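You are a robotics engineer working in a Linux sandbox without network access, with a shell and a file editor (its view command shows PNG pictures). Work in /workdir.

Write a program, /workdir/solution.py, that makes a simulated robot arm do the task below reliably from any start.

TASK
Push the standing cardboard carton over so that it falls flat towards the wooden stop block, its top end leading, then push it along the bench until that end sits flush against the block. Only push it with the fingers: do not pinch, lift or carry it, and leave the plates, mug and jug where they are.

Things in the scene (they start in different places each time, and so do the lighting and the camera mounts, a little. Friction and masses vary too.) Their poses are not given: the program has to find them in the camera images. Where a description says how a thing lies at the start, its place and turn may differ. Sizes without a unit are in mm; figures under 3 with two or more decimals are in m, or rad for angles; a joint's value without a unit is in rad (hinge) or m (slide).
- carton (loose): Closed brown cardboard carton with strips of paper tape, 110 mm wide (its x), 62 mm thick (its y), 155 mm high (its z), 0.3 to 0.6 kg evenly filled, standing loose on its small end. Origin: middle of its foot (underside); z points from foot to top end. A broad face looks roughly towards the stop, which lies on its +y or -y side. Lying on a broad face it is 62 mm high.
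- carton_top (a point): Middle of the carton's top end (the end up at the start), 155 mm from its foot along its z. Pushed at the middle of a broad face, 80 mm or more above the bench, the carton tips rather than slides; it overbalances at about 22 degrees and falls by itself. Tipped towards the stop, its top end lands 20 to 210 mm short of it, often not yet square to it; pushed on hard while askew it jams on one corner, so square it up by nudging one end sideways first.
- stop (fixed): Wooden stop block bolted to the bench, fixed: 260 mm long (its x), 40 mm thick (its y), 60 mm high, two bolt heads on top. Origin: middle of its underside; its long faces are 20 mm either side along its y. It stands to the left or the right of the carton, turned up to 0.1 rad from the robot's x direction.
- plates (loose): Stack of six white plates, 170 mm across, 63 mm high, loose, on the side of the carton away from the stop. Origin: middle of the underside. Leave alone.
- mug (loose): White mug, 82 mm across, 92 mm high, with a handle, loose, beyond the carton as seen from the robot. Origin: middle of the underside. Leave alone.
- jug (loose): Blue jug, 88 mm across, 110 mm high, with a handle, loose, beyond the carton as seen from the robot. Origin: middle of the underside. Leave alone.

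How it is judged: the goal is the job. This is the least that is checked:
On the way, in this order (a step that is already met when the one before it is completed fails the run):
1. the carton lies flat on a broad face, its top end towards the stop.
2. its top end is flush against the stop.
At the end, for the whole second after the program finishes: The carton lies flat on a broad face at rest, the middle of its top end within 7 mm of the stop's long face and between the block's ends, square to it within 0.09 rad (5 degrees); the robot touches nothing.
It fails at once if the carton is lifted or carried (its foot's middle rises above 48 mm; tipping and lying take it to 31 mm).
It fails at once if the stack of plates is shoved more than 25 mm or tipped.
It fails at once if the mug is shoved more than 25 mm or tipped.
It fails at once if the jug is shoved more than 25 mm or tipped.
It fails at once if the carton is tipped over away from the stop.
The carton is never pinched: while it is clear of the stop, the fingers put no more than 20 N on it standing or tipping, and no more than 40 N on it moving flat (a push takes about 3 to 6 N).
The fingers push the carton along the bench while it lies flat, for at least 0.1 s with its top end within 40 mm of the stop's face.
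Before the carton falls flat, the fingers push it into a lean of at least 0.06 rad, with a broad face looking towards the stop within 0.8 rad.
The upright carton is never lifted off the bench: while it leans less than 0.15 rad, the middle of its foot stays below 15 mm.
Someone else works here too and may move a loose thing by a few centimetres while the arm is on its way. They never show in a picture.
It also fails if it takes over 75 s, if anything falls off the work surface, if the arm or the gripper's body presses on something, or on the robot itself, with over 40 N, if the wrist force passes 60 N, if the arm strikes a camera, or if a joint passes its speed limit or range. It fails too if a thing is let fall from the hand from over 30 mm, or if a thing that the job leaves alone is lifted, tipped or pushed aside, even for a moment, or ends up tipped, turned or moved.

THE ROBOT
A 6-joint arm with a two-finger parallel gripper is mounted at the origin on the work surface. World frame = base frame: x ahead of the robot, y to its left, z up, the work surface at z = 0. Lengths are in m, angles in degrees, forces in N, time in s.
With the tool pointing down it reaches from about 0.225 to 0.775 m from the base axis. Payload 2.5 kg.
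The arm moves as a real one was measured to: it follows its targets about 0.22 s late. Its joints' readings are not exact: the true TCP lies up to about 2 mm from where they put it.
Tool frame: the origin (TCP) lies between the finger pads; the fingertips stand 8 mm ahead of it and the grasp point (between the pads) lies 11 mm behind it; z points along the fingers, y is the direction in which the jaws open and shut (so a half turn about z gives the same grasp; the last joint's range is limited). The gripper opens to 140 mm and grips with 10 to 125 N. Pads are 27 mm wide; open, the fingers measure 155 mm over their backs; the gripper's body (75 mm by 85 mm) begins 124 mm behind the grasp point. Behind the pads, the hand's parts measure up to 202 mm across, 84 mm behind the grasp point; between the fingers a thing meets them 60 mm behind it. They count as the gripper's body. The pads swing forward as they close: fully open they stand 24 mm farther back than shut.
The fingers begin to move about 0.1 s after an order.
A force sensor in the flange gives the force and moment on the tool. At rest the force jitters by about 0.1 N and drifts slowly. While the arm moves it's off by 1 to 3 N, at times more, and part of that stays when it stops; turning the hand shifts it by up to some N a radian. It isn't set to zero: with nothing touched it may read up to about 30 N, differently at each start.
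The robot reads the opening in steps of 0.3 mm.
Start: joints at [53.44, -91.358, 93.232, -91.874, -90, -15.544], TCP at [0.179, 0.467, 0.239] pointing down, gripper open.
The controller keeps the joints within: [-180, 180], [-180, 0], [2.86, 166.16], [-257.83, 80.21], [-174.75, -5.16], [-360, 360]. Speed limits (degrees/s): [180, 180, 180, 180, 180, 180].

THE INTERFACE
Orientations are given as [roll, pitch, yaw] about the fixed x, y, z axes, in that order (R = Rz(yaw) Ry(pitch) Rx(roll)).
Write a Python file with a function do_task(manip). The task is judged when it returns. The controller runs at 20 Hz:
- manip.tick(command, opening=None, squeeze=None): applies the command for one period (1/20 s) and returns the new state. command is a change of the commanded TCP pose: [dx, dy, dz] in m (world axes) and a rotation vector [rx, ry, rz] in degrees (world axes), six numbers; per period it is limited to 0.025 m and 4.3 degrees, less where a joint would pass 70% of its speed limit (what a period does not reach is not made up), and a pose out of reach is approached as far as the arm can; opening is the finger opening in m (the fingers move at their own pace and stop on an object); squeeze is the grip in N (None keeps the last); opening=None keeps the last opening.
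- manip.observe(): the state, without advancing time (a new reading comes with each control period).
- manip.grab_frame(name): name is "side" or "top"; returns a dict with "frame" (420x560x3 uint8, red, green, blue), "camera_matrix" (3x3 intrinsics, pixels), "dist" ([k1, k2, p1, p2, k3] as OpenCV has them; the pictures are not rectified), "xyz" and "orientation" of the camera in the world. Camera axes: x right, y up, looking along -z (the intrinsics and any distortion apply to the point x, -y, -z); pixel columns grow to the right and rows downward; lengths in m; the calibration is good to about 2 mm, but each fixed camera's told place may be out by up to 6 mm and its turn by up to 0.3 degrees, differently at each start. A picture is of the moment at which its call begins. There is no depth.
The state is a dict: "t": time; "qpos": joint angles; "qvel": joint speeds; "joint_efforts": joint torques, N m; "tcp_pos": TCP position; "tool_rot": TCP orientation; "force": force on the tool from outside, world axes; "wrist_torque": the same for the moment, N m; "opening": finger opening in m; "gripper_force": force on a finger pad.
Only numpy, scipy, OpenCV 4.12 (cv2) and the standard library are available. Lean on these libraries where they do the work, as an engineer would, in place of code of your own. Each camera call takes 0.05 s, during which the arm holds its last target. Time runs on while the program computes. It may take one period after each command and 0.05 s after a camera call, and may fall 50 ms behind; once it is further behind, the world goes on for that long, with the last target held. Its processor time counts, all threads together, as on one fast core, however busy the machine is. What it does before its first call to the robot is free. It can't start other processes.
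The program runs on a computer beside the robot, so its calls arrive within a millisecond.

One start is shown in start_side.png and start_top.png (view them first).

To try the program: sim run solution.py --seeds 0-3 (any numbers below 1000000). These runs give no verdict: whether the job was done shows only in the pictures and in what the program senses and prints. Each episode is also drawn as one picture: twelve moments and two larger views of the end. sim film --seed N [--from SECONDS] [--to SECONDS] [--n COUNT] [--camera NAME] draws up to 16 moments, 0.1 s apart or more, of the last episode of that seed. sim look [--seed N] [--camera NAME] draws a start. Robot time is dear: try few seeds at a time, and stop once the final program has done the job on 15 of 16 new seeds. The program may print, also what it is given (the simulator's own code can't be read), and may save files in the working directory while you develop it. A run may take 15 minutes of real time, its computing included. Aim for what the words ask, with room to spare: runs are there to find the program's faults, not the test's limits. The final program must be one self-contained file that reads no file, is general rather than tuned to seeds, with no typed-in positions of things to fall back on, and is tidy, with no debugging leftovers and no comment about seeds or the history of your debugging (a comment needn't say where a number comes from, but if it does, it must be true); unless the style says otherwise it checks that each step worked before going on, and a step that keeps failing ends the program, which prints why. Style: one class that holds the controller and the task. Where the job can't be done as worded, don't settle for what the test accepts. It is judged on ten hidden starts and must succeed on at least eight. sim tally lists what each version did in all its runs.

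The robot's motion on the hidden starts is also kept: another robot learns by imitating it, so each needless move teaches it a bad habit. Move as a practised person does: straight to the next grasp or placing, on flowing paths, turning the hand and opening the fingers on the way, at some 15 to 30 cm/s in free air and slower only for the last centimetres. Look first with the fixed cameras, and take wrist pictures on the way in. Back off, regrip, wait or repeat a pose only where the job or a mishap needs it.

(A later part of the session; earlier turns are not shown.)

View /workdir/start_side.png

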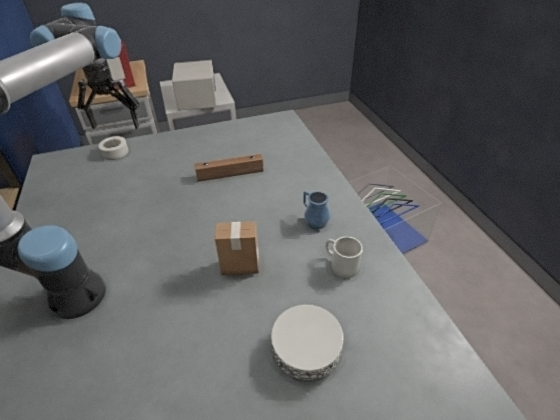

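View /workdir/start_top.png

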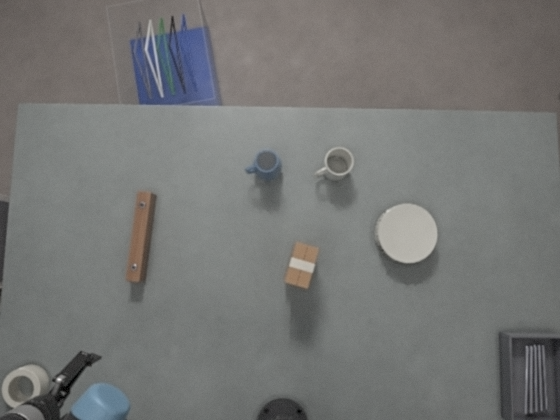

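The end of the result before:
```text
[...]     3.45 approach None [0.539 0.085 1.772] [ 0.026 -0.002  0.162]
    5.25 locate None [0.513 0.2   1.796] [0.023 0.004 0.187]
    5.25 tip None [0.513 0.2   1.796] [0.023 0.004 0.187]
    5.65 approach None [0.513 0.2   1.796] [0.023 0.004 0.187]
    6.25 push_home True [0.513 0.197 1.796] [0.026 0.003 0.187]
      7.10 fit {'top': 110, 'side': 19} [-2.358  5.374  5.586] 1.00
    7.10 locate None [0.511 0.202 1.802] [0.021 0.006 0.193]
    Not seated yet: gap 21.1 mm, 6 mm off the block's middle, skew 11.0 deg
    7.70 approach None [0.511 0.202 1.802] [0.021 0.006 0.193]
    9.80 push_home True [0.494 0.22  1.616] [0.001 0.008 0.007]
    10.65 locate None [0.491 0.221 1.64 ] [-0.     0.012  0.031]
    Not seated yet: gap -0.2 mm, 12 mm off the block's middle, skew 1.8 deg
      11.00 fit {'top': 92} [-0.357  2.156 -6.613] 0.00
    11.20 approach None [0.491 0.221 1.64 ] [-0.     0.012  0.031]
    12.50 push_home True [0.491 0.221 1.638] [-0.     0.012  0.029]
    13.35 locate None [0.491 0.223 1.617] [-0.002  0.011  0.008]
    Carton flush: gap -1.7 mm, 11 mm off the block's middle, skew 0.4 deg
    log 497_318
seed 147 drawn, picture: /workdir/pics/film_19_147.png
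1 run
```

```bash
cd /workdir; sim run solution.py --seeds 5000-5007
```

```text
seed 5000: ran (10.8 s)
  peaks (forces smoothed over 0.04 s; joint_speed as a share of its limit): {'wrist_N': 20.66, 'joint_speed': 0.28}; upsets: ['carton was moved 32 mm at 2.0 s']
  printed:
    Carton flush: gap 0.8 mm, -42 mm off the block's middle, skew 1.3 deg
seed 5001: ran (10.05 s)
  peaks (forces smoothed over 0.04 s; joint_speed as a share of its limit): {'wrist_N': 17.56, 'joint_speed': 0.2}
  printed:
    Carton flush: gap -1.0 mm, 3 mm off the block's middle, skew -0.6 deg
seed 5002: ran (12.2 s)
  peaks (forces smoothed over 0.04 s; joint_speed as a share of its limit): {'wrist_N': 21.12, 'joint_speed': 0.28}; upsets: ['carton was moved 31 mm at 2.1 s']
  printed:
    Carton flush: gap 0.5 mm, -67 mm off the block's middle, skew 1.2 deg
seed 5003: ran (9.4 s)
  peaks (forces smoothed over 0.04 s; joint_speed as a share of its limit): {'wrist_N': 18.49, 'joint_speed': 0.19}; upsets: ['carton was moved 25 mm at 2.2 s']
  printed:
    Carton flush: gap 1.0 mm, -2 mm off the block's middle, skew 0.4 deg
seed 5004: ran (10.05 s)
  peaks (forces smoothed over 0.04 s; joint_speed as a share of its limit): {'wrist_N': 15.28, 'joint_speed': 0.24}
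  printed:
    Carton flush: gap -0.8 mm, 19 mm off the block's middle, skew 0.1 deg
seed 5005: ran (10.25 s)
  peaks (forces smoothed over 0.04 s; joint_speed as a share of its limit): {'wrist_N': 16.57, 'joint_speed': 0.18}
  printed:
    Carton flush: gap 1.0 mm, -10 mm off the block's middle, skew 0.1 deg
seed 5006: ran (10.5 s)
  peaks (forces smoothed over 0.04 s; joint_speed as a share of its limit): {'wrist_N': 20.92, 'joint_speed': 0.2}
  printed:
    Carton flush: gap -0.8 mm, 32 mm off the block's middle, skew -0.1 deg
seed 5007: ran (11.05 s)
  peaks (forces smoothed over 0.04 s; joint_speed as a share of its limit): {'wrist_N': 17.98, 'joint_speed': 0.29}
  printed:
    Carton flush: gap -1.2 mm, 2 mm off the block's middle, skew 1.0 deg
seed 5000 drawn, picture: /workdir/pics/film_27_5000.png
seed 5001 drawn, picture: /workdir/pics/film_27_5001.png
seed 5002 drawn, picture: /workdir/pics/film_27_5002.png
seed 5003 drawn, picture: /workdir/pics/film_27_5003.png
seed 5004 drawn, picture: /workdir/pics/film_27_5004.png
seed 5005 drawn, picture: /workdir/pics/film_27_5005.png
seed 5006 drawn, picture: /workdir/pics/film_27_5006.png
seed 5007 drawn, picture: /workdir/pics/film_27_5007.png
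8 run
```

```bash
cd /workdir; cat > chk.py <<'E'
import sys,subprocess,glob,cv2,numpy as np
o=[]
for s in range(int(sys.argv[1]),int(sys.argv[2])+1):
    p=subprocess.run(f'sim look --seed {s} --camera top',shell=True,capture_output=True,text=True).stdout.split()[-1]
    e=cv2.imread(glob.glob(f'pics/film_*_{s}.png')[-1])[675:1125,:600];a=cv2.resize(cv2.imread(p),(600,450))
    d=np.clip(128+2*(e.astype(int)-a),0,255).astype(np.uint8)
    r=np.hstack([e[130:350,100:500],d[130:350,100:500]]);r=cv2.resize(r,None,fx=1.25,fy=1.25,interpolation=cv2.INTER_CUBIC);cv2.putText(r,str(s),(5,20),0,.6,(0,255,255));o.append(r)
cv2.imwrite('m.png',np.vstack([np.hstack(o[i:i+2]) for i in range(0,len(o),2)]))
E
python3 chk.py 5000 5007
```

View /workdir/m.png

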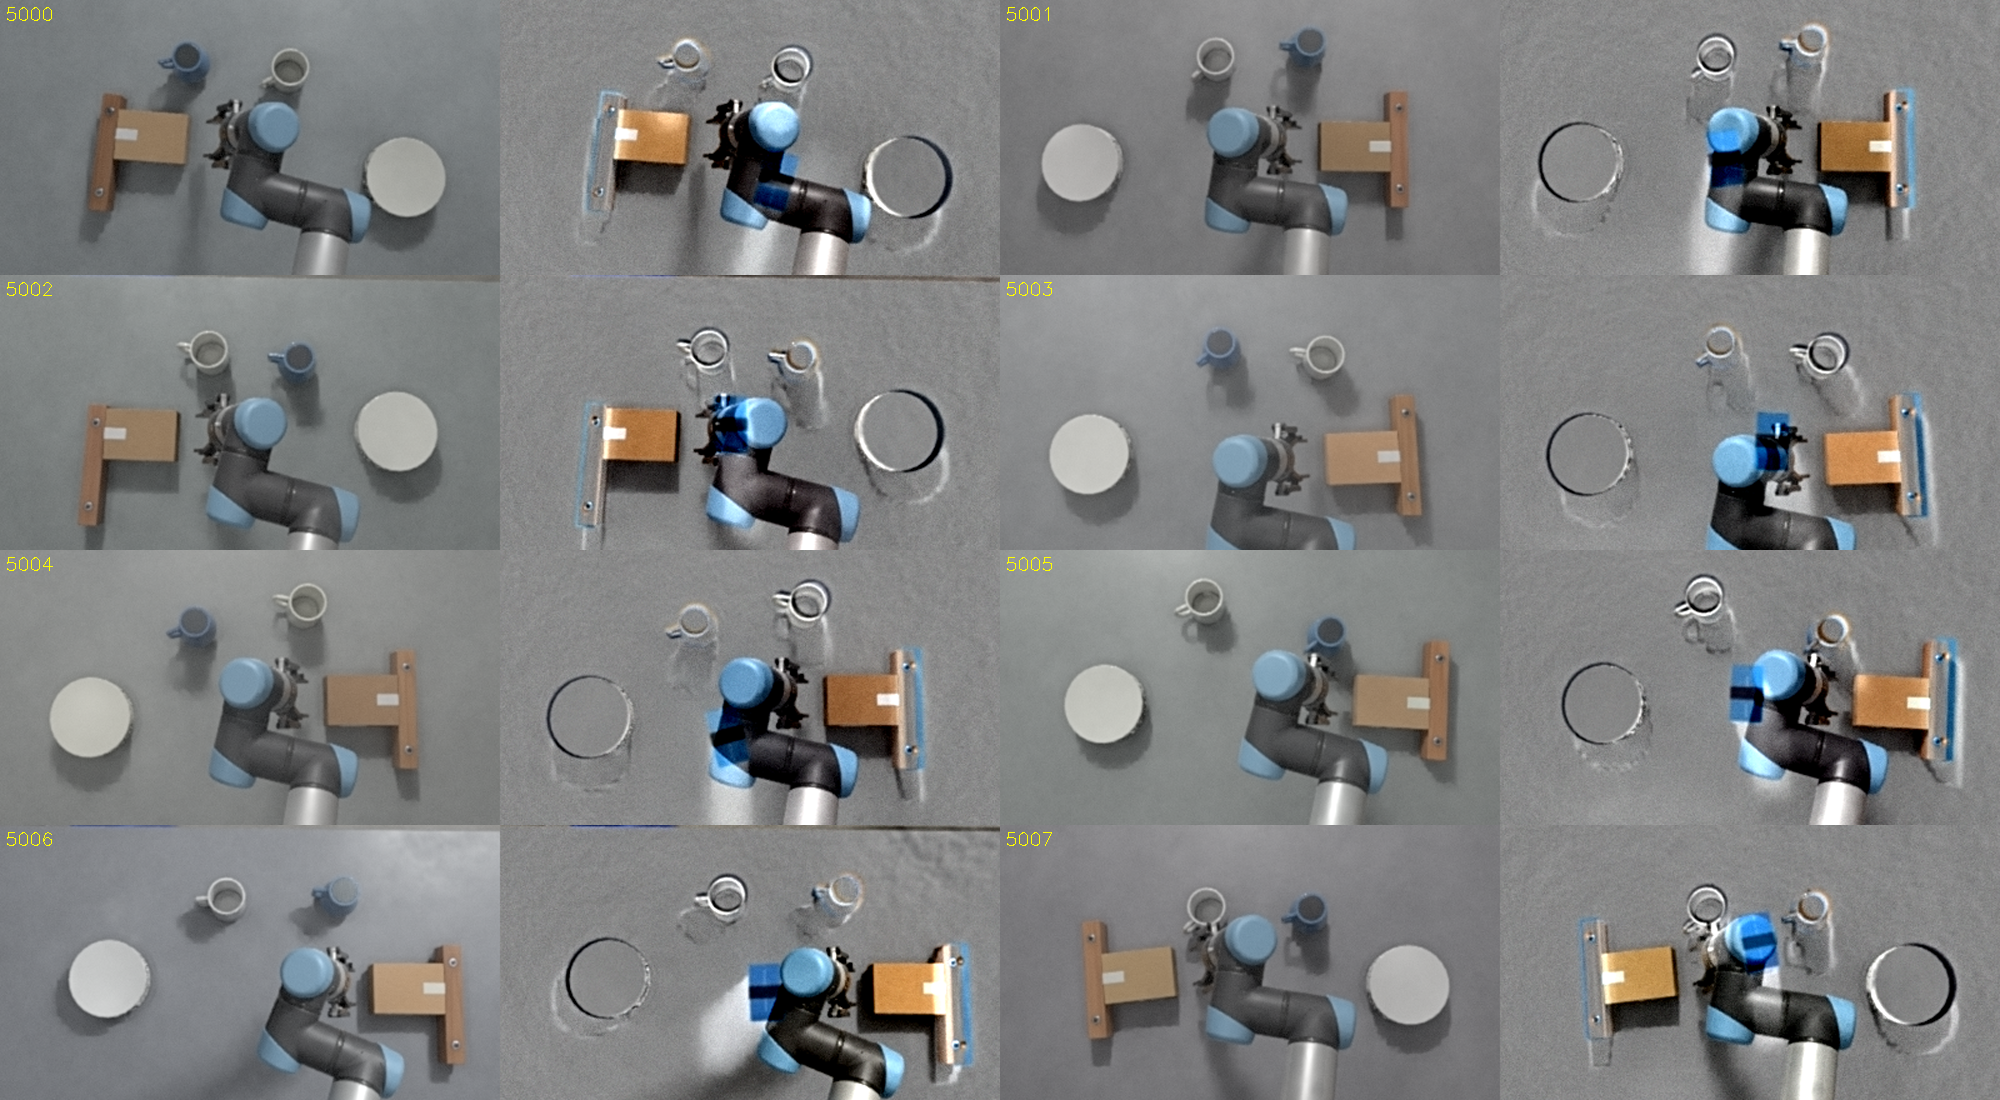

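```bash
cd /workdir; sim run solution.py --seeds 5008-5015 | grep -v drawn; sim film --seed 5007 --camera top --n 2; python3 -c "
import cv2,glob,os
f=max(glob.glob('pics/*'),key=os.path.getmtime);print(f,cv2.imread(f).shape)"
```

```text
seed 5008: ran (14.4 s)
  peaks (forces smoothed over 0.04 s; joint_speed as a share of its limit): {'wrist_N': 21.12, 'joint_speed': 0.27}
  printed:
    Carton flush: gap -2.4 mm, 11 mm off the block's middle, skew 0.8 deg
seed 5009: ran (16.45 s)
  peaks (forces smoothed over 0.04 s; joint_speed as a share of its limit): {'wrist_N': 18.73, 'joint_speed': 0.31}; upsets: ['carton was moved 29 mm at 2.1 s']
  printed:
    Carton flush: gap -1.9 mm, -24 mm off the block's middle, skew 1.3 deg
seed 5010: ran (11.05 s)
  peaks (forces smoothed over 0.04 s; joint_speed as a share of its limit): {'wrist_N': 20.29, 'joint_speed': 0.3}; upsets: ['carton was moved 34 mm at 2.3 s']
  printed:
    Carton flush: gap -2.7 mm, 36 mm off the block's middle, skew 0.5 deg
seed 5011: ran (9.9 s)
  peaks (forces smoothed over 0.04 s; joint_speed as a share of its limit): {'wrist_N': 18.26, 'joint_speed': 0.17}
  printed:
    Carton flush: gap 0.0 mm, 46 mm off the block's middle, skew -0.1 deg
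seed 5012: ran (9.8 s)
  peaks (forces smoothed over 0.04 s; joint_speed as a share of its limit): {'wrist_N': 19.74, 'joint_speed': 0.3}
  printed:
    Carton flush: gap 1.2 mm, 64 mm off the block's middle, skew 1.6 deg
seed 5013: ran (9.95 s)
  peaks (forces smoothed over 0.04 s; joint_speed as a share of its limit): {'wrist_N': 16.99, 'joint_speed': 0.28}; upsets: ['carton was moved 25 mm at 2.5 s']
  printed:
    Carton flush: gap -2.2 mm, -57 mm off the block's middle, skew 1.2 deg
seed 5014: ran (10.6 s)
  peaks (forces smoothed over 0.04 s; joint_speed as a share of its limit): {'wrist_N': 20.28, 'joint_speed': 0.31}
  printed:
    Carton flush: gap -0.8 mm, 7 mm off the block's middle, skew 1.1 deg
seed 5015: ran (10.05 s)
  peaks (forces smoothed over 0.04 s; joint_speed as a share of its limit): {'wrist_N': 17.36, 'joint_speed': 0.18}; upsets: ['carton was moved 31 mm at 2.3 s']
  printed:
    Carton flush: gap 0.1 mm, 19 mm off the block's middle, skew 0.4 deg
8 run
picture: /workdir/pics/part_0_5007.png
pics/part_0_5007.png (450, 1200, 3)
```

```bash
cd /workdir; cat > chk.py <<'E'
import sys,subprocess,cv2,numpy as np
o=[]
for s in range(5000,5016):
    p=subprocess.run(f'sim film --seed {s} --camera top --n 2',shell=True,capture_output=True,text=True).stdout.split()[-1]
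    im=cv2.imread(p);a,e=im[:,:600],im[:,600:]
    d=np.clip(128+2*(e.astype(int)-a),0,255).astype(np.uint8)
    r=np.hstack([e[130:350,100:500],d[130:350,100:500]]);cv2.putText(r,str(s),(5,20),0,.6,(0,255,255));o.append(r)
cv2.imwrite('m.png',np.vstack([np.hstack(o[i:i+2]) for i in range(0,len(o),2)]))
E
python3 chk.py; ls pics/*5008* pics/*5009*; cp pics/film_*_5009.png a.png;  cp pics/film_*_5008.png b.png; sim tally solution.py | tail -8
```

View /workdir/m.png

View /workdir/a.png

View /workdir/b.png

```text
pics/film_35_5008.png
pics/film_35_5009.png
pics/part_10_5009.png
pics/part_9_5008.png
version 1, probe.py: 8 runs, on seeds 0-7; peak wrist force 0 N, highest fall 0 mm, largest shift of a thing to be left alone 0 mm
version 2, dev.py: 2 runs, on seeds 0-1; peak wrist force 13 N, highest fall 0 mm, largest shift of a thing to be left alone 0 mm
version 3, dev.py: 4 runs, on seeds 107,126,138,145; peak wrist force 18 N, highest fall 0 mm, largest shift of a thing to be left alone 0 mm
version 4, dev2.py: 1 runs, on seeds 145; peak wrist force 18 N, highest fall 0 mm, largest shift of a thing to be left alone 0 mm
version 5, dev.py: 3 runs, on seeds 122-123,142; peak wrist force 27 N, highest fall 0 mm, largest shift of a thing to be left alone 0 mm
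version 6, dev2.py: 1 runs, on seeds 147; peak wrist force 15 N, highest fall 0 mm, largest shift of a thing to be left alone 0 mm
version 7, solution.py as it stands: 16 runs, on seeds 5000-5015; peak wrist force 21 N, highest fall 0 mm, largest shift of a thing to be left alone 0 mm
```

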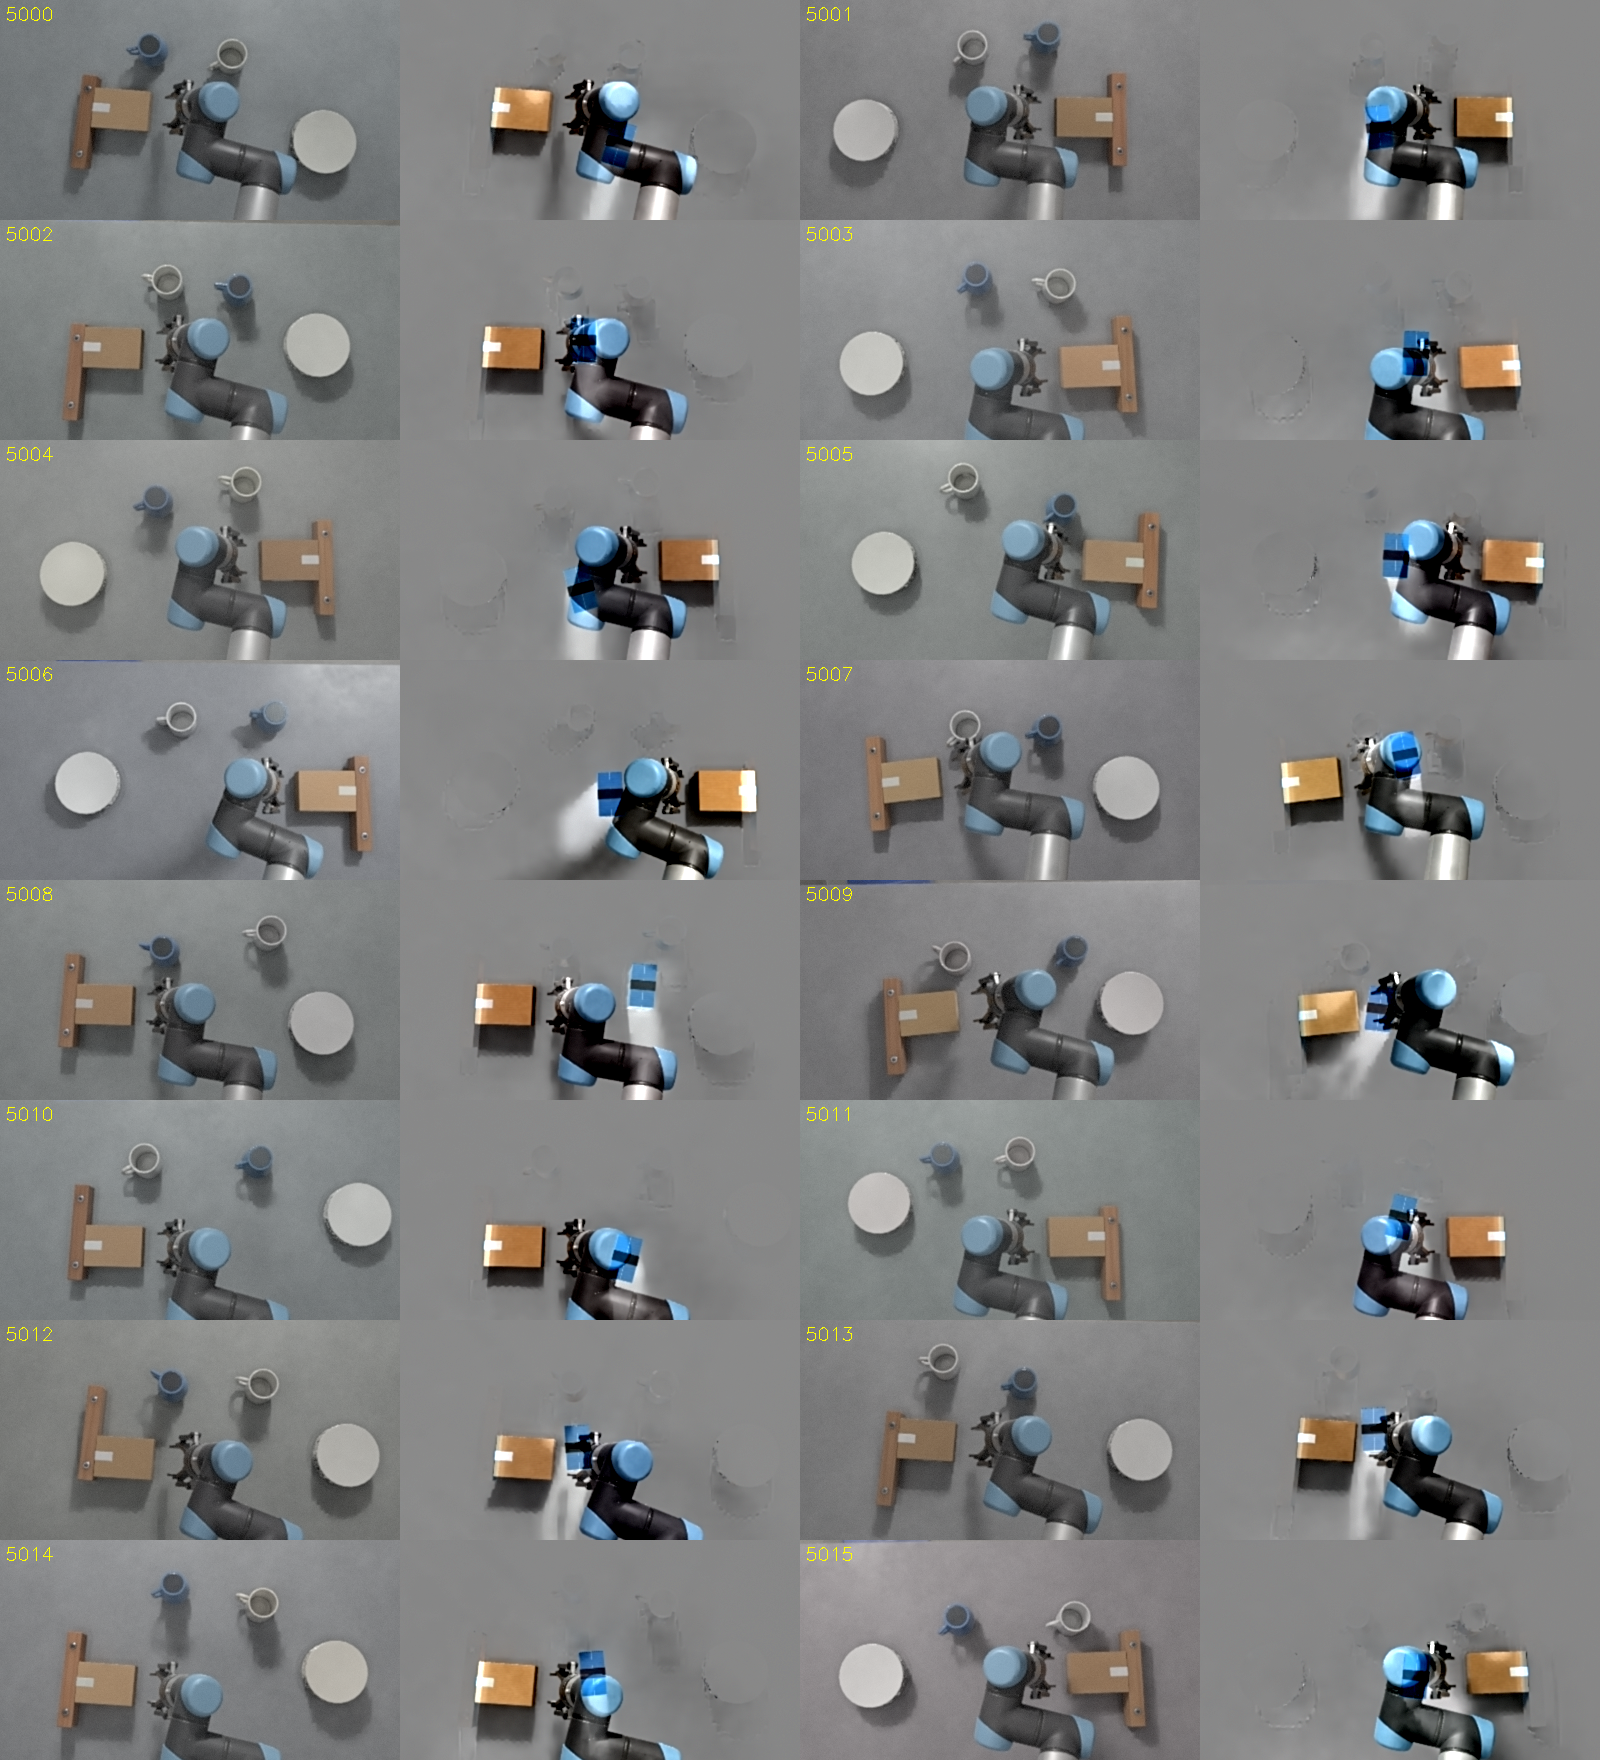

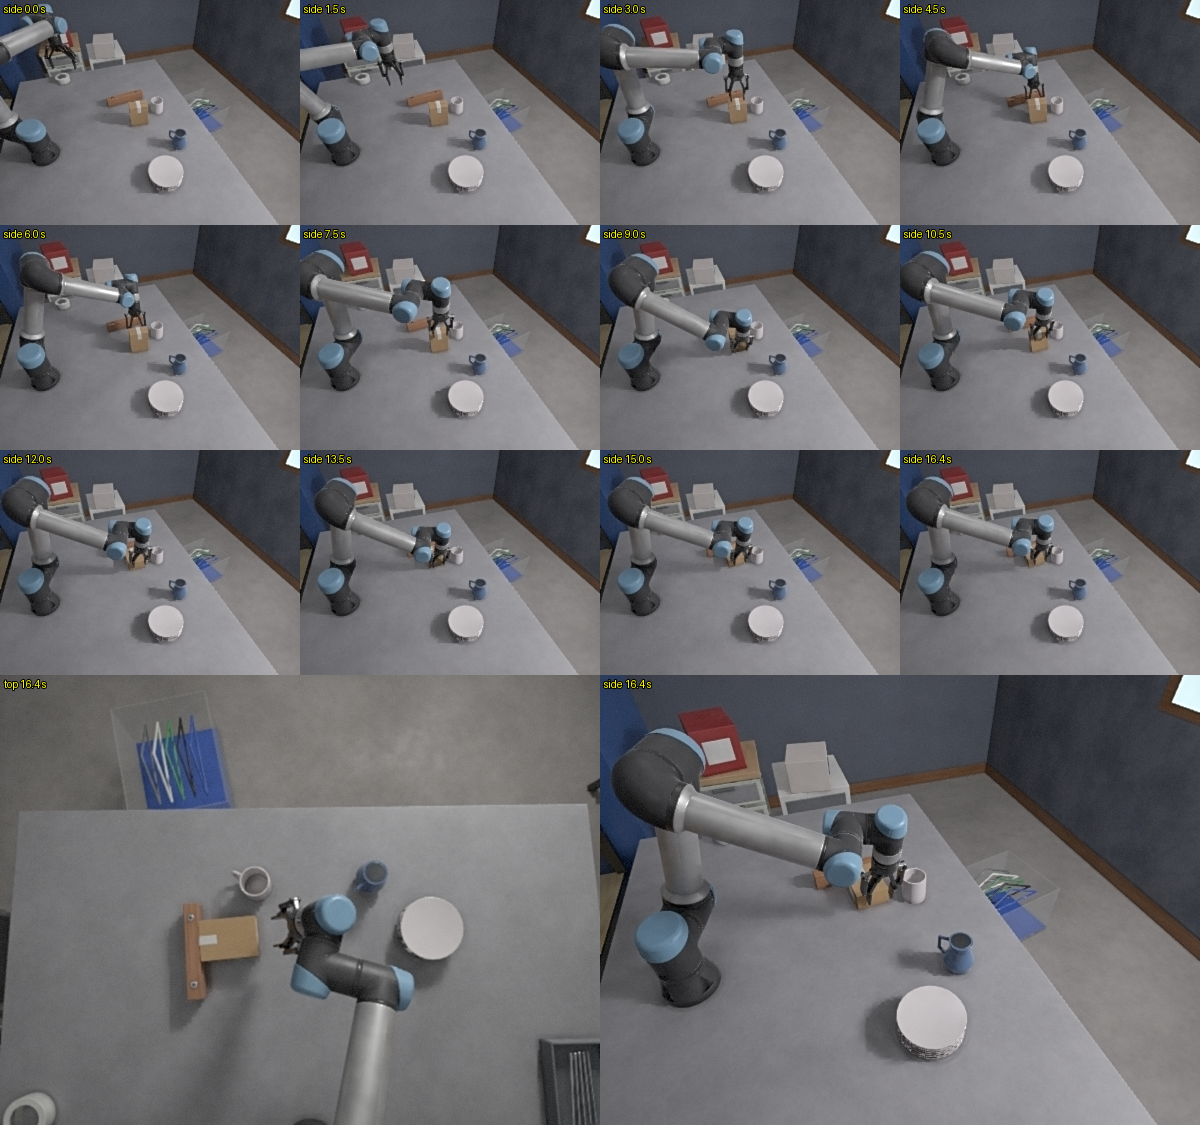

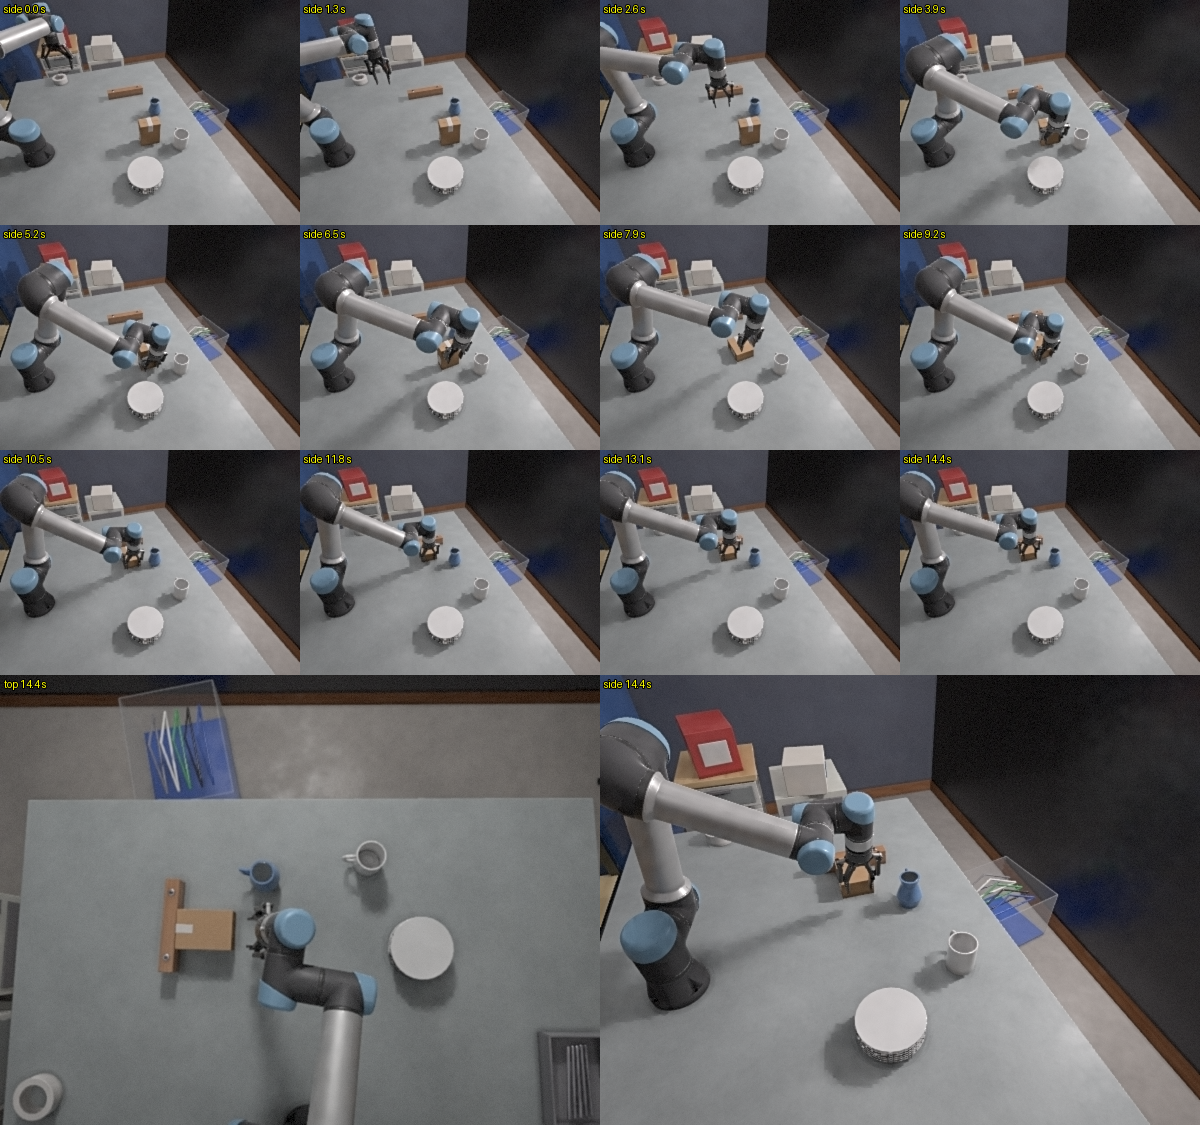

